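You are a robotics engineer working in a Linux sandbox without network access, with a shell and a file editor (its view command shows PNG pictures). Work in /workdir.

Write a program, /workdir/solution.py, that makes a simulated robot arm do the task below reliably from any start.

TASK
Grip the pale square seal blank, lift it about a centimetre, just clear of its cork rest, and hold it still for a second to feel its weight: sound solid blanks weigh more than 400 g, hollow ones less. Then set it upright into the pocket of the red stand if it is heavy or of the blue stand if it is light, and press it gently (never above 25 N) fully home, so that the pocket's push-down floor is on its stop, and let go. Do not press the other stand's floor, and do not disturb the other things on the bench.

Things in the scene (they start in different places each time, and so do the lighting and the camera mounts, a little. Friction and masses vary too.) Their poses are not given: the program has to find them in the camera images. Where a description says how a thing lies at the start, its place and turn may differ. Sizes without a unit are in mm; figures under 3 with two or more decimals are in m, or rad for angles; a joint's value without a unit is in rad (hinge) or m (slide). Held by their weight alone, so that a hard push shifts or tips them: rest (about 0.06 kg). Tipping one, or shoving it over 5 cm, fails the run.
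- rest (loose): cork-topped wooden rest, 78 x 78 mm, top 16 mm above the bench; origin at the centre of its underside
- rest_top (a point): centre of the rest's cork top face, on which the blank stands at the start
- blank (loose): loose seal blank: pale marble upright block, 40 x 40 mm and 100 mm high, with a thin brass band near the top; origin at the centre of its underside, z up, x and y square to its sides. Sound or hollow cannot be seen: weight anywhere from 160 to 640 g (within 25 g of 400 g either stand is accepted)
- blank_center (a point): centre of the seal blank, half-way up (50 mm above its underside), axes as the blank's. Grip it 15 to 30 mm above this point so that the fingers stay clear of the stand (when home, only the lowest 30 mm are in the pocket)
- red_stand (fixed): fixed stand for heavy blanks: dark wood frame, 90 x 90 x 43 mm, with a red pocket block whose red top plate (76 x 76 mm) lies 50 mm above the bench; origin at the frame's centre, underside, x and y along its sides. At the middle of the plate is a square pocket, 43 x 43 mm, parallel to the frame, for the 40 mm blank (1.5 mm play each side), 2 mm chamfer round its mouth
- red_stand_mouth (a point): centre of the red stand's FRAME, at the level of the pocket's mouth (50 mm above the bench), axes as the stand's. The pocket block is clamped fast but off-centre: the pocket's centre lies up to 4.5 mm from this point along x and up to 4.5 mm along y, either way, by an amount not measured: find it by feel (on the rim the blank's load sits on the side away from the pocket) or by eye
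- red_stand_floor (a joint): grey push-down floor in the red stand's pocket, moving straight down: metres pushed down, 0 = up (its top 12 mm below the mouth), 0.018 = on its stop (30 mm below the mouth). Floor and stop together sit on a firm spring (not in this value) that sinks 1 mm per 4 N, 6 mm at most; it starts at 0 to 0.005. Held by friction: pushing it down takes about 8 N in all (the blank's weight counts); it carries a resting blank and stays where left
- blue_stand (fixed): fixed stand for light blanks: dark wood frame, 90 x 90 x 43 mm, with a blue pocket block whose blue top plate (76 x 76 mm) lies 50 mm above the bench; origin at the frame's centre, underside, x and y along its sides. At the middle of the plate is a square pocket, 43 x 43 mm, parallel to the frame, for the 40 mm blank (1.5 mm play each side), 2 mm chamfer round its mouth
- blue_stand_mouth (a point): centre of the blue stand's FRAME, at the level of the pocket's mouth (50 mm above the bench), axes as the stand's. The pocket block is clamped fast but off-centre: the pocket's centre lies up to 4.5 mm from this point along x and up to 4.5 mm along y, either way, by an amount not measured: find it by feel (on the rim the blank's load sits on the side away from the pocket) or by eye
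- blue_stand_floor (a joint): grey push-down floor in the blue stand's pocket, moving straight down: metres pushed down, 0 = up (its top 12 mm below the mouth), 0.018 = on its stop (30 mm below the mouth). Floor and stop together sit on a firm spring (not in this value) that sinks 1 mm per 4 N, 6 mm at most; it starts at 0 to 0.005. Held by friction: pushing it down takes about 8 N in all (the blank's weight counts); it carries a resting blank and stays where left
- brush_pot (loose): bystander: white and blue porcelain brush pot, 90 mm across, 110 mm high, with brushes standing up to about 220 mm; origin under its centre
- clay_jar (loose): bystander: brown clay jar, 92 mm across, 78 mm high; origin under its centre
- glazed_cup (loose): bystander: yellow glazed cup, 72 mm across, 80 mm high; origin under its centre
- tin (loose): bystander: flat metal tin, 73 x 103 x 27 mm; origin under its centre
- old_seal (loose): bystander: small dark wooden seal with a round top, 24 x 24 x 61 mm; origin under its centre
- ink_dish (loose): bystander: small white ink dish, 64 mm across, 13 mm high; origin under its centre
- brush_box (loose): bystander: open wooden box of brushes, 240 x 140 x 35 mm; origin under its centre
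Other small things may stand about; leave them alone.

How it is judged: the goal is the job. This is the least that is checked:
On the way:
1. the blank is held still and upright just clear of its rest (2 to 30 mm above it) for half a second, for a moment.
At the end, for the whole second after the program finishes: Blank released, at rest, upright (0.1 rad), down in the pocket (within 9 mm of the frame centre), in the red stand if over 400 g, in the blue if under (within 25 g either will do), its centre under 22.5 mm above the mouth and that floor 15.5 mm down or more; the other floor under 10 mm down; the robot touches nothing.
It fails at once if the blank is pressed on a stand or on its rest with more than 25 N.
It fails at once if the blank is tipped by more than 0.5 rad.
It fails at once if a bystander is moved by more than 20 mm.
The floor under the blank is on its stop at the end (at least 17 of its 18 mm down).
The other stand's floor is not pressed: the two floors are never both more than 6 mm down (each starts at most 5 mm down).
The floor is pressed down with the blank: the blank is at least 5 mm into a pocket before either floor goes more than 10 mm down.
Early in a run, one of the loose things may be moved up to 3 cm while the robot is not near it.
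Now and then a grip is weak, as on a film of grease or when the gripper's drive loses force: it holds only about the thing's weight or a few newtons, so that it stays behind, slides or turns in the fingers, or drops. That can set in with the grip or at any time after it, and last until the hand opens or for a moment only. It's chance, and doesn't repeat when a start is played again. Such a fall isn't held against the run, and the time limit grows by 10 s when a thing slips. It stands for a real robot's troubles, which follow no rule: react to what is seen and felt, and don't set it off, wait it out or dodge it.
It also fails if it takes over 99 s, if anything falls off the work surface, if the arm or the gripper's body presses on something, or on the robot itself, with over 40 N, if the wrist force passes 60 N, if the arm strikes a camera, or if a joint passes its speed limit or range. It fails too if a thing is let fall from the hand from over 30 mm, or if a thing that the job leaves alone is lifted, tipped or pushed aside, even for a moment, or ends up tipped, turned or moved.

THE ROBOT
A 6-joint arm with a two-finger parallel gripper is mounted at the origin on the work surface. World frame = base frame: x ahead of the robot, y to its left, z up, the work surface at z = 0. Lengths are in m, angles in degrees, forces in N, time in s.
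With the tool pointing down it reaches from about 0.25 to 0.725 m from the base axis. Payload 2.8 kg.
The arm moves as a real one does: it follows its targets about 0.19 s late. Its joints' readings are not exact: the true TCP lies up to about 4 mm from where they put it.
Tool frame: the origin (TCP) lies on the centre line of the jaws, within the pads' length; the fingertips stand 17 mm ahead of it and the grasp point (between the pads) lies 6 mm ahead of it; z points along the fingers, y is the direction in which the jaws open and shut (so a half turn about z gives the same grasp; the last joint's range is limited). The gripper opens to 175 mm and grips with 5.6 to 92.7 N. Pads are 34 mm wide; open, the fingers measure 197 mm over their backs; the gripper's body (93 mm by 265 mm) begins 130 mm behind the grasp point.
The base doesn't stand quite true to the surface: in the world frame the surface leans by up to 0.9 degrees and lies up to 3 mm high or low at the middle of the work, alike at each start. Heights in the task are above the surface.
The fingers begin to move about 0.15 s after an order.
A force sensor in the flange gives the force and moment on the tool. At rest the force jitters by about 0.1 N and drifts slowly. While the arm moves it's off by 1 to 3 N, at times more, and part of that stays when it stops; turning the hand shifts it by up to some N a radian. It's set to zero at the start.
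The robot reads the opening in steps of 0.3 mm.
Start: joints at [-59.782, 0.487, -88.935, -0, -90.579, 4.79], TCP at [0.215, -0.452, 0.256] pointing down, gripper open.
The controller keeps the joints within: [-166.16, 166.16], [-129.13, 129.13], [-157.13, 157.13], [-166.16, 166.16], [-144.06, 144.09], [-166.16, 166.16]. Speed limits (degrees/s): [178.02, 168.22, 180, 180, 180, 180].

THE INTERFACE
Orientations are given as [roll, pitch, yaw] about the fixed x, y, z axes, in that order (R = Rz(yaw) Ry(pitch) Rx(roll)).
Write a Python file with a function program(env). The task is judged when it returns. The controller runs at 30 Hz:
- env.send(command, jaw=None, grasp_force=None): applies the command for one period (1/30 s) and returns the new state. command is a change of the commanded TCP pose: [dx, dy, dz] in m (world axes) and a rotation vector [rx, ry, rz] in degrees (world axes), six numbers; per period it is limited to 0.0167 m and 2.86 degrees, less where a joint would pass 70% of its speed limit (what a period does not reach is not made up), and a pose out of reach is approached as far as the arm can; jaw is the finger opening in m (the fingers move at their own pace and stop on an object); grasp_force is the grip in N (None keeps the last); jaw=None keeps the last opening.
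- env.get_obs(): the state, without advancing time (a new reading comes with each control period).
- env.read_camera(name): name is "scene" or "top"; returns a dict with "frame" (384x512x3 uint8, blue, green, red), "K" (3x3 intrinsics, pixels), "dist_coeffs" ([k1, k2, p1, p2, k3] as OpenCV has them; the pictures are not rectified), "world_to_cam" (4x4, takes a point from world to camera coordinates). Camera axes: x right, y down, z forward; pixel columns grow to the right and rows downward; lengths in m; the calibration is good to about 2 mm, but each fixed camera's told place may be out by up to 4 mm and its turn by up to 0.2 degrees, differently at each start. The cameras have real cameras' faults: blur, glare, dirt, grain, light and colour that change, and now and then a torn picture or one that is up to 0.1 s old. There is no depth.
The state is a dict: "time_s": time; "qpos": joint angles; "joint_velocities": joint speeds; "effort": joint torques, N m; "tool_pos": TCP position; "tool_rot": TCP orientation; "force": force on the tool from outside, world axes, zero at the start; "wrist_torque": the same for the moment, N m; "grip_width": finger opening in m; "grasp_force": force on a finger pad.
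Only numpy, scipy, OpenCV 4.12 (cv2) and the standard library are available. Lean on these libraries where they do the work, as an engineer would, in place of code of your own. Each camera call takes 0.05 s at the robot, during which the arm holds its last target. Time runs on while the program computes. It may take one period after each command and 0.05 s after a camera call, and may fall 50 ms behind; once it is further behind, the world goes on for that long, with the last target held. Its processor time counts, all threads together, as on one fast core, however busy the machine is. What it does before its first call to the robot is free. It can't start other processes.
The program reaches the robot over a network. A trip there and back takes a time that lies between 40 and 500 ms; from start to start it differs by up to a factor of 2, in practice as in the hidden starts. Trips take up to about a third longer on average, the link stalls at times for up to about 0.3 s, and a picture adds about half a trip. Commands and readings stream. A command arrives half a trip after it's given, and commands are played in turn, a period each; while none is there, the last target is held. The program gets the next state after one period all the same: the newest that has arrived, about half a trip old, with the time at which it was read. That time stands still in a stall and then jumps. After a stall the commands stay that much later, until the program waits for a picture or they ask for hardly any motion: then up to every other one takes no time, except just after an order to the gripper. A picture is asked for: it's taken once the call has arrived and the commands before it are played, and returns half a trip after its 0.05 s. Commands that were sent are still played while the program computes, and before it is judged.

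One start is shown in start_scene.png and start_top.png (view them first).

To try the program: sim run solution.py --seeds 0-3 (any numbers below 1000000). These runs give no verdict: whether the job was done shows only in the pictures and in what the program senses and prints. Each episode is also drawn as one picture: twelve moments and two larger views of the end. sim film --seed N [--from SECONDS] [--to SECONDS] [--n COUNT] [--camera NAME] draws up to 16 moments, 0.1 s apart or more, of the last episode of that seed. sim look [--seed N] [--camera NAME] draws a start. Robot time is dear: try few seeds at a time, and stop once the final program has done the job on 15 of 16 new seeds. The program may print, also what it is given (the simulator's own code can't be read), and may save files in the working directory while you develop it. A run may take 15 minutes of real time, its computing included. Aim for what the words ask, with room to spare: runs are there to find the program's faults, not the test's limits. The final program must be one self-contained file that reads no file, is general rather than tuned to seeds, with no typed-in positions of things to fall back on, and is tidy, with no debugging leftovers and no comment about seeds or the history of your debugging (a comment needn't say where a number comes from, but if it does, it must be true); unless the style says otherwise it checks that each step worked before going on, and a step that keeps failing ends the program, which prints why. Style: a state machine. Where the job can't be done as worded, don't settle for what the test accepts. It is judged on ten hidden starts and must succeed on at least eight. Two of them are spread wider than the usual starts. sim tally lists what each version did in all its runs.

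View /workdir/start_scene.png

View /workdir/start_top.png

```bash
cd /workdir; ls -la; sim --help; sim run --help; sim look --help; sim film --help; nproc; python3 -V
```

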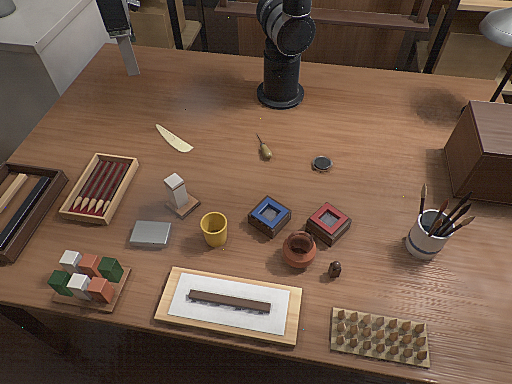

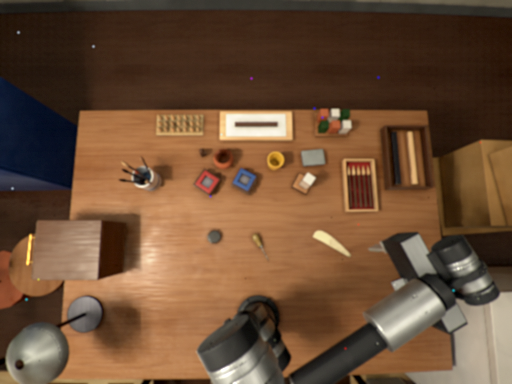

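```text
total 600
drwxr-xr-x  3 agent agent   4096 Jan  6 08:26 .
drwxr-xr-x 23 root  root    4096 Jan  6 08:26 ..
drwxr-xr-x  2 agent agent   4096 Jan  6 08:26 pics
-rw-r--r--  1 agent agent 358070 Jan  1  1970 start_scene.png
-rw-r--r--  1 agent agent 241579 Jan  1  1970 start_top.png
usage: sim [-h] {run,look,film,tally} ...

positional arguments:
  {run,look,film,tally}

options:
  -h, --help            show this help message and exit
usage: sim run [-h] [--seeds SEEDS] [--film] program

positional arguments:
  program

options:
  -h, --help     show this help message and exit
  --seeds SEEDS
  --film
usage: sim look [-h] [--seed SEED] [--camera CAMERA]

options:
  -h, --help       show this help message and exit
  --seed SEED
  --camera CAMERA
usage: sim film [-h] [--seed SEED] [--from START] [--to STOP] [--n N]
                [--camera CAMERA]

options:
  -h, --help       show this help message and exit
  --seed SEED
  --from START
  --to STOP
  --n N
  --camera CAMERA
4
Python 3.13.15
```

```bash
cd /workdir; for s in 0 1 2; do sim look --seed $s; done; sim look --seed 0 --camera top; ls -la pics; python3 -c "import cv2,scipy,numpy;print(cv2.__version__,scipy.__version__,numpy.__version__)"; python3 -c "import matplotlib"; sim tally
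```

```text
picture: /workdir/pics/look_1.png
picture: /workdir/pics/look_2.png
picture: /workdir/pics/look_3.png
picture: /workdir/pics/look_4.png
total 1348
drwxr-xr-x 2 agent agent   4096 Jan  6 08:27 .
drwxr-xr-x 3 agent agent   4096 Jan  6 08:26 ..
-rw-r--r-- 1 agent agent 479479 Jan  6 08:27 look_1.png
-rw-r--r-- 1 agent agent 326262 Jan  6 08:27 look_2.png
-rw-r--r-- 1 agent agent 323227 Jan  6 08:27 look_3.png
-rw-r--r-- 1 agent agent 236453 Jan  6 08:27 look_4.png
4.12.0 1.16.1 2.3.5
no runs yet
Traceback (most recent call last):
  File "<string>", line 1, in <module>
    import matplotlib
ModuleNotFoundError: No module named 'matplotlib'
```

View /workdir/pics/look_1.png

View /workdir/pics/look_2.png

View /workdir/pics/look_3.png

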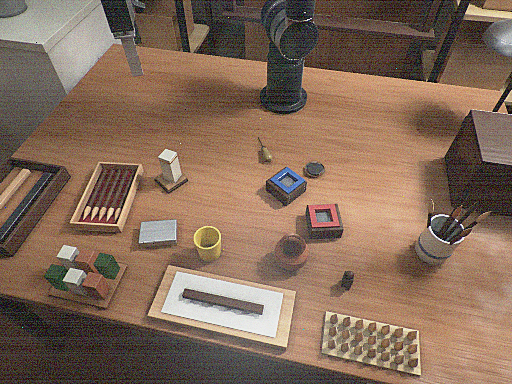

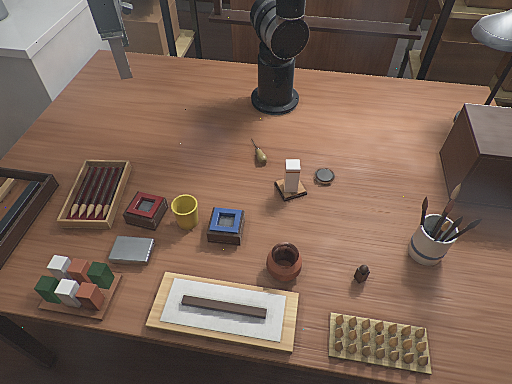

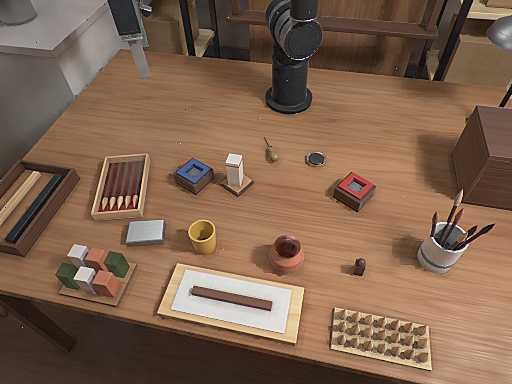

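```bash
cd /workdir; mkdir -p data; cat > probe.py <<'E'
import numpy as np, pickle, os, time
def program(env):
    n=len(os.listdir('data')); out={'scene':[],'top':[]}
    o=env.get_obs(); print(n,o)
    for i in range(4):
        for c in ('scene','top'):
            out[c].append(env.read_camera(c))
    out['obs']=env.send([0]*6)
    print(out['obs']['time_s'])
    pickle.dump(out,open('data/p%03d.pkl'%n,'wb'))
    if n==0:
        for c in ('scene','top'): print({k:v for k,v in out[c][0].items() if k!='frame'})
E
sim run probe.py --seeds 0-3; ls data
```

```text
seed 0: ran (4.47 s)
  peaks (forces smoothed over 0.04 s; joint_speed as a share of its limit): {'wrist_N': 0.03, 'joint_speed': 0.0}
  printed:
    0 {'time_s': 0.0, 'qpos': array([-5.97823325e+01,  5.11638755e-01, -8.89422492e+01,  6.78481955e-03,
           -9.05783811e+01,  4.78963479e+00]), 'joint_velocities': array([ 0.04574576, -0.03691353, -0.05322622, -0.03994779, -0.09240272,
            0.00167229]), 'effort': array([-2.04989928e-01, -3.43678039e+01,  3.13547672e+01, -1.28192508e+00,
           -7.05130126e-02,  4.86270868e-03]), 'tool_pos': array([ 0.21468439, -0.45148612,  0.25523084]), 'tool_rot': array([-1.79995934e+02,  3.27229236e-02, -6.45718996e+01]), 'force': array([0., 0., 0.]), 'wrist_torque': array([-8.22843576e-05, -1.15776720e-03,  7.00345420e-04]), 'grasp_force': 0.0, 'grip_width': 0.1749}
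    2.9167
    {'K': array([[368.59733333,   0.        , 257.532     ],
           [  0.        , 368.70933333, 191.94266667],
           [  0.        ,   0.        ,   1.        ]]), 'dist_coeffs': array([0., 0., 0., 0., 0.]), 'world_to_cam': array([[-0.21316588,  0.97701368, -0.00214176,  0.09712779],
           [ 0.7643927 ,  0.16540992, -0.62317201, -0.36571161],
           [-0.60849331, -0.13447615, -0.78208187,  1.44612172],
           [ 0.        ,  0.        ,  0.        ,  1.        ]])}
    {'K': array([[267.42857143,   0.        , 257.1       ],
           [  0.        , 267.42857143, 196.3       ],
           [  0.        ,   0.        ,   1.        ]]), 'dist_coeffs': array([-0.0298,  0.    ,  0.    ,  0.    ,  0.    ]), 'world_to_cam': array([[-0.0059334 , -0.99996343,  0.00615967,  0.00165585],
           [-0.97981107,  0.00458263, -0.19987312,  0.53707514],
           [ 0.19983759, -0.00722124, -0.97980243,  1.09921419],
           [ 0.        ,  0.        ,  0.        ,  1.        ]])}
seed 1: ran (4.16 s)
  peaks (forces smoothed over 0.04 s; joint_speed as a share of its limit): {'wrist_N': 0.03, 'joint_speed': 0.0}
  printed:
    0 {'time_s': 0.0, 'qpos': array([-5.97821954e+01,  5.11764427e-01, -8.89424405e+01,  6.64832272e-03,
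           -9.05783424e+01,  4.78999750e+00]), 'joint_velocities': array([-0.02592202,  0.01360726, -0.03794072, -0.00112808,  0.10702636,
            0.09210057]), 'effort': array([-2.02318995e-01, -3.43839550e+01,  3.13608632e+01, -1.28009595e+00,
           -5.69025323e-02,  1.14057641e-02]), 'tool_pos': array([ 0.21468412, -0.45148512,  0.25522822]), 'tool_rot': array([-1.79996093e+02,  3.29887537e-02, -6.45721265e+01]), 'force': array([0., 0., 0.]), 'wrist_torque': array([0.01341918, 0.0089456 , 0.00505649]), 'grasp_force': 0.0, 'grip_width': 0.1749}
    2.6333
    {'K': array([[368.59733333,   0.        , 257.532     ],
           [  0.        , 368.70933333, 191.94266667],
           [  0.        ,   0.        ,   1.        ]]), 'dist_coeffs': array([0., 0., 0., 0., 0.]), 'world_to_cam': array([[-1.69053020e-01,  9.85606725e-01, -6.78088247e-04,
             6.46000468e-02],
           [ 7.61019554e-01,  1.30094176e-01, -6.35550741e-01,
            -3.66987067e-01],
           [-6.26314869e-01, -1.07957811e-01, -7.72058804e-01,
             1.42496658e+00],
           [ 0.00000000e+00,  0.00000000e+00,  0.00000000e+00,
             1.00000000e+00]])}
    {'K': array([[267.42857143,   0.        , 257.1       ],
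           [  0.        , 267.42857143, 196.3       ],
           [  0.        ,   0.        ,   1.        ]]), 'dist_coeffs': array([-0.0298,  0.    ,  0.    ,  0.    ,  0.    ]), 'world_to_cam': array([[-1.98649593e-02, -9.99802398e-01,  7.40680243e-04,
             2.19359263e-02],
           [-9.77969012e-01,  1.92771674e-02, -2.07858130e-01,
             5.35289793e-01],
           [ 2.07802779e-01, -4.85345561e-03, -9.78158703e-01,
             1.11993768e+00],
           [ 0.00000000e+00,  0.00000000e+00,  0.00000000e+00,
             1.00000000e+00]])}
seed 2: ran (3.85 s)
  peaks (forces smoothed over 0.04 s; joint_speed as a share of its limit): {'wrist_N': 0.03, 'joint_speed': 0.0}
  printed:
    0 {'time_s': 0.0, 'qpos': array([-5.97820108e+01,  5.11769120e-01, -8.89423523e+01,  6.77203191e-03,
           -9.05784916e+01,  4.79010752e+00]), 'joint_velocities': array([-0.03884599, -0.05109878,  0.11646377,  0.04057787,  0.05680923,
           -0.07453291]), 'effort': array([-2.04945682e-01, -3.43948120e+01,  3.13542859e+01, -1.28217062e+00,
           -6.93954096e-02, -8.93617915e-03]), 'tool_pos': array([ 0.21468609, -0.45148364,  0.25522883]), 'tool_rot': array([-1.79995975e+02,  3.30645524e-02, -6.45720507e+01]), 'force': array([0., 0., 0.]), 'wrist_torque': array([-0.000206  ,  0.00194951,  0.00147012]), 'grasp_force': 0.0, 'grip_width': 0.1749}
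    2.3667
    {'K': array([[368.59733333,   0.        , 257.532     ],
           [  0.        , 368.70933333, 191.94266667],
           [  0.        ,   0.        ,   1.        ]]), 'dist_coeffs': array([0., 0., 0., 0., 0.]), 'world_to_cam': array([[-0.21455351,  0.97644682, -0.02276821,  0.11714807],
           [ 0.76032867,  0.15234303, -0.63142055, -0.37491927],
           [-0.61308002, -0.15278482, -0.77510625,  1.4519182 ],
           [ 0.        ,  0.        ,  0.        ,  1.        ]])}
    {'K': array([[267.42857143,   0.        , 257.1       ],
           [  0.        , 267.42857143, 196.3       ],
           [  0.        ,   0.        ,   1.        ]]), 'dist_coeffs': array([-0.0298,  0.    ,  0.    ,  0.    ,  0.    ]), 'world_to_cam': array([[ 0.0142319 , -0.99935753,  0.03289339, -0.0091269 ],
           [-0.97917839, -0.02059177, -0.2019546 ,  0.53963018],
           [ 0.20250218, -0.02933429, -0.97884236,  1.12437479],
           [ 0.        ,  0.        ,  0.        ,  1.        ]])}
seed 3: ran (4.23 s)
  peaks (forces smoothed over 0.04 s; joint_speed as a share of its limit): {'wrist_N': 0.03, 'joint_speed': 0.0}
  printed:
    0 {'time_s': 0.0, 'qpos': array([-5.97821438e+01,  5.11744447e-01, -8.89424892e+01,  6.75644817e-03,
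           -9.05781579e+01,  4.78992525e+00]), 'joint_velocities': array([-0.05591351,  0.04711957,  0.06190089,  0.06120798, -0.02646151,
           -0.05019518]), 'effort': array([-2.15254396e-01, -3.44130528e+01,  3.13515111e+01, -1.26835243e+00,
           -6.35832645e-02, -1.83029586e-03]), 'tool_pos': array([ 0.21468563, -0.45148537,  0.25522788]), 'tool_rot': array([-1.79995972e+02,  3.28425478e-02, -6.45720016e+01]), 'force': array([0., 0., 0.]), 'wrist_torque': array([-0.01056418,  0.00165464,  0.00805334]), 'grasp_force': 0.0, 'grip_width': 0.1749}
    2.6917
    {'K': array([[368.59733333,   0.        , 257.532     ],
           [  0.        , 368.70933333, 191.94266667],
           [  0.        ,   0.        ,   1.        ]]), 'dist_coeffs': array([0., 0., 0., 0., 0.]), 'world_to_cam': array([[-0.20281133,  0.97913843, -0.01247032,  0.10870947],
           [ 0.76312208,  0.1500616 , -0.62859065, -0.37619252],
           [-0.61360594, -0.13700168, -0.77763635,  1.4500606 ],
           [ 0.        ,  0.        ,  0.        ,  1.        ]])}
    {'K': array([[267.42857143,   0.        , 257.1       ],
           [  0.        , 267.42857143, 196.3       ],
           [  0.        ,   0.        ,   1.        ]]), 'dist_coeffs': array([-0.0298,  0.    ,  0.    ,  0.    ,  0.    ]), 'world_to_cam': array([[ 0.02314737, -0.99972767, -0.00296235,  0.01437116],
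           [-0.98456169, -0.02228178, -0.17361395,  0.51995813],
           [ 0.17350066,  0.00693532, -0.98480933,  1.13845164],
           [ 0.        ,  0.        ,  0.        ,  1.        ]])}
seed 0 drawn, picture: /workdir/pics/film_4_0.png
seed 1 drawn, picture: /workdir/pics/film_4_1.png
seed 2 drawn, picture: /workdir/pics/film_4_2.png
seed 3 drawn, picture: /workdir/pics/film_4_3.png
4 run
p000.pkl
```

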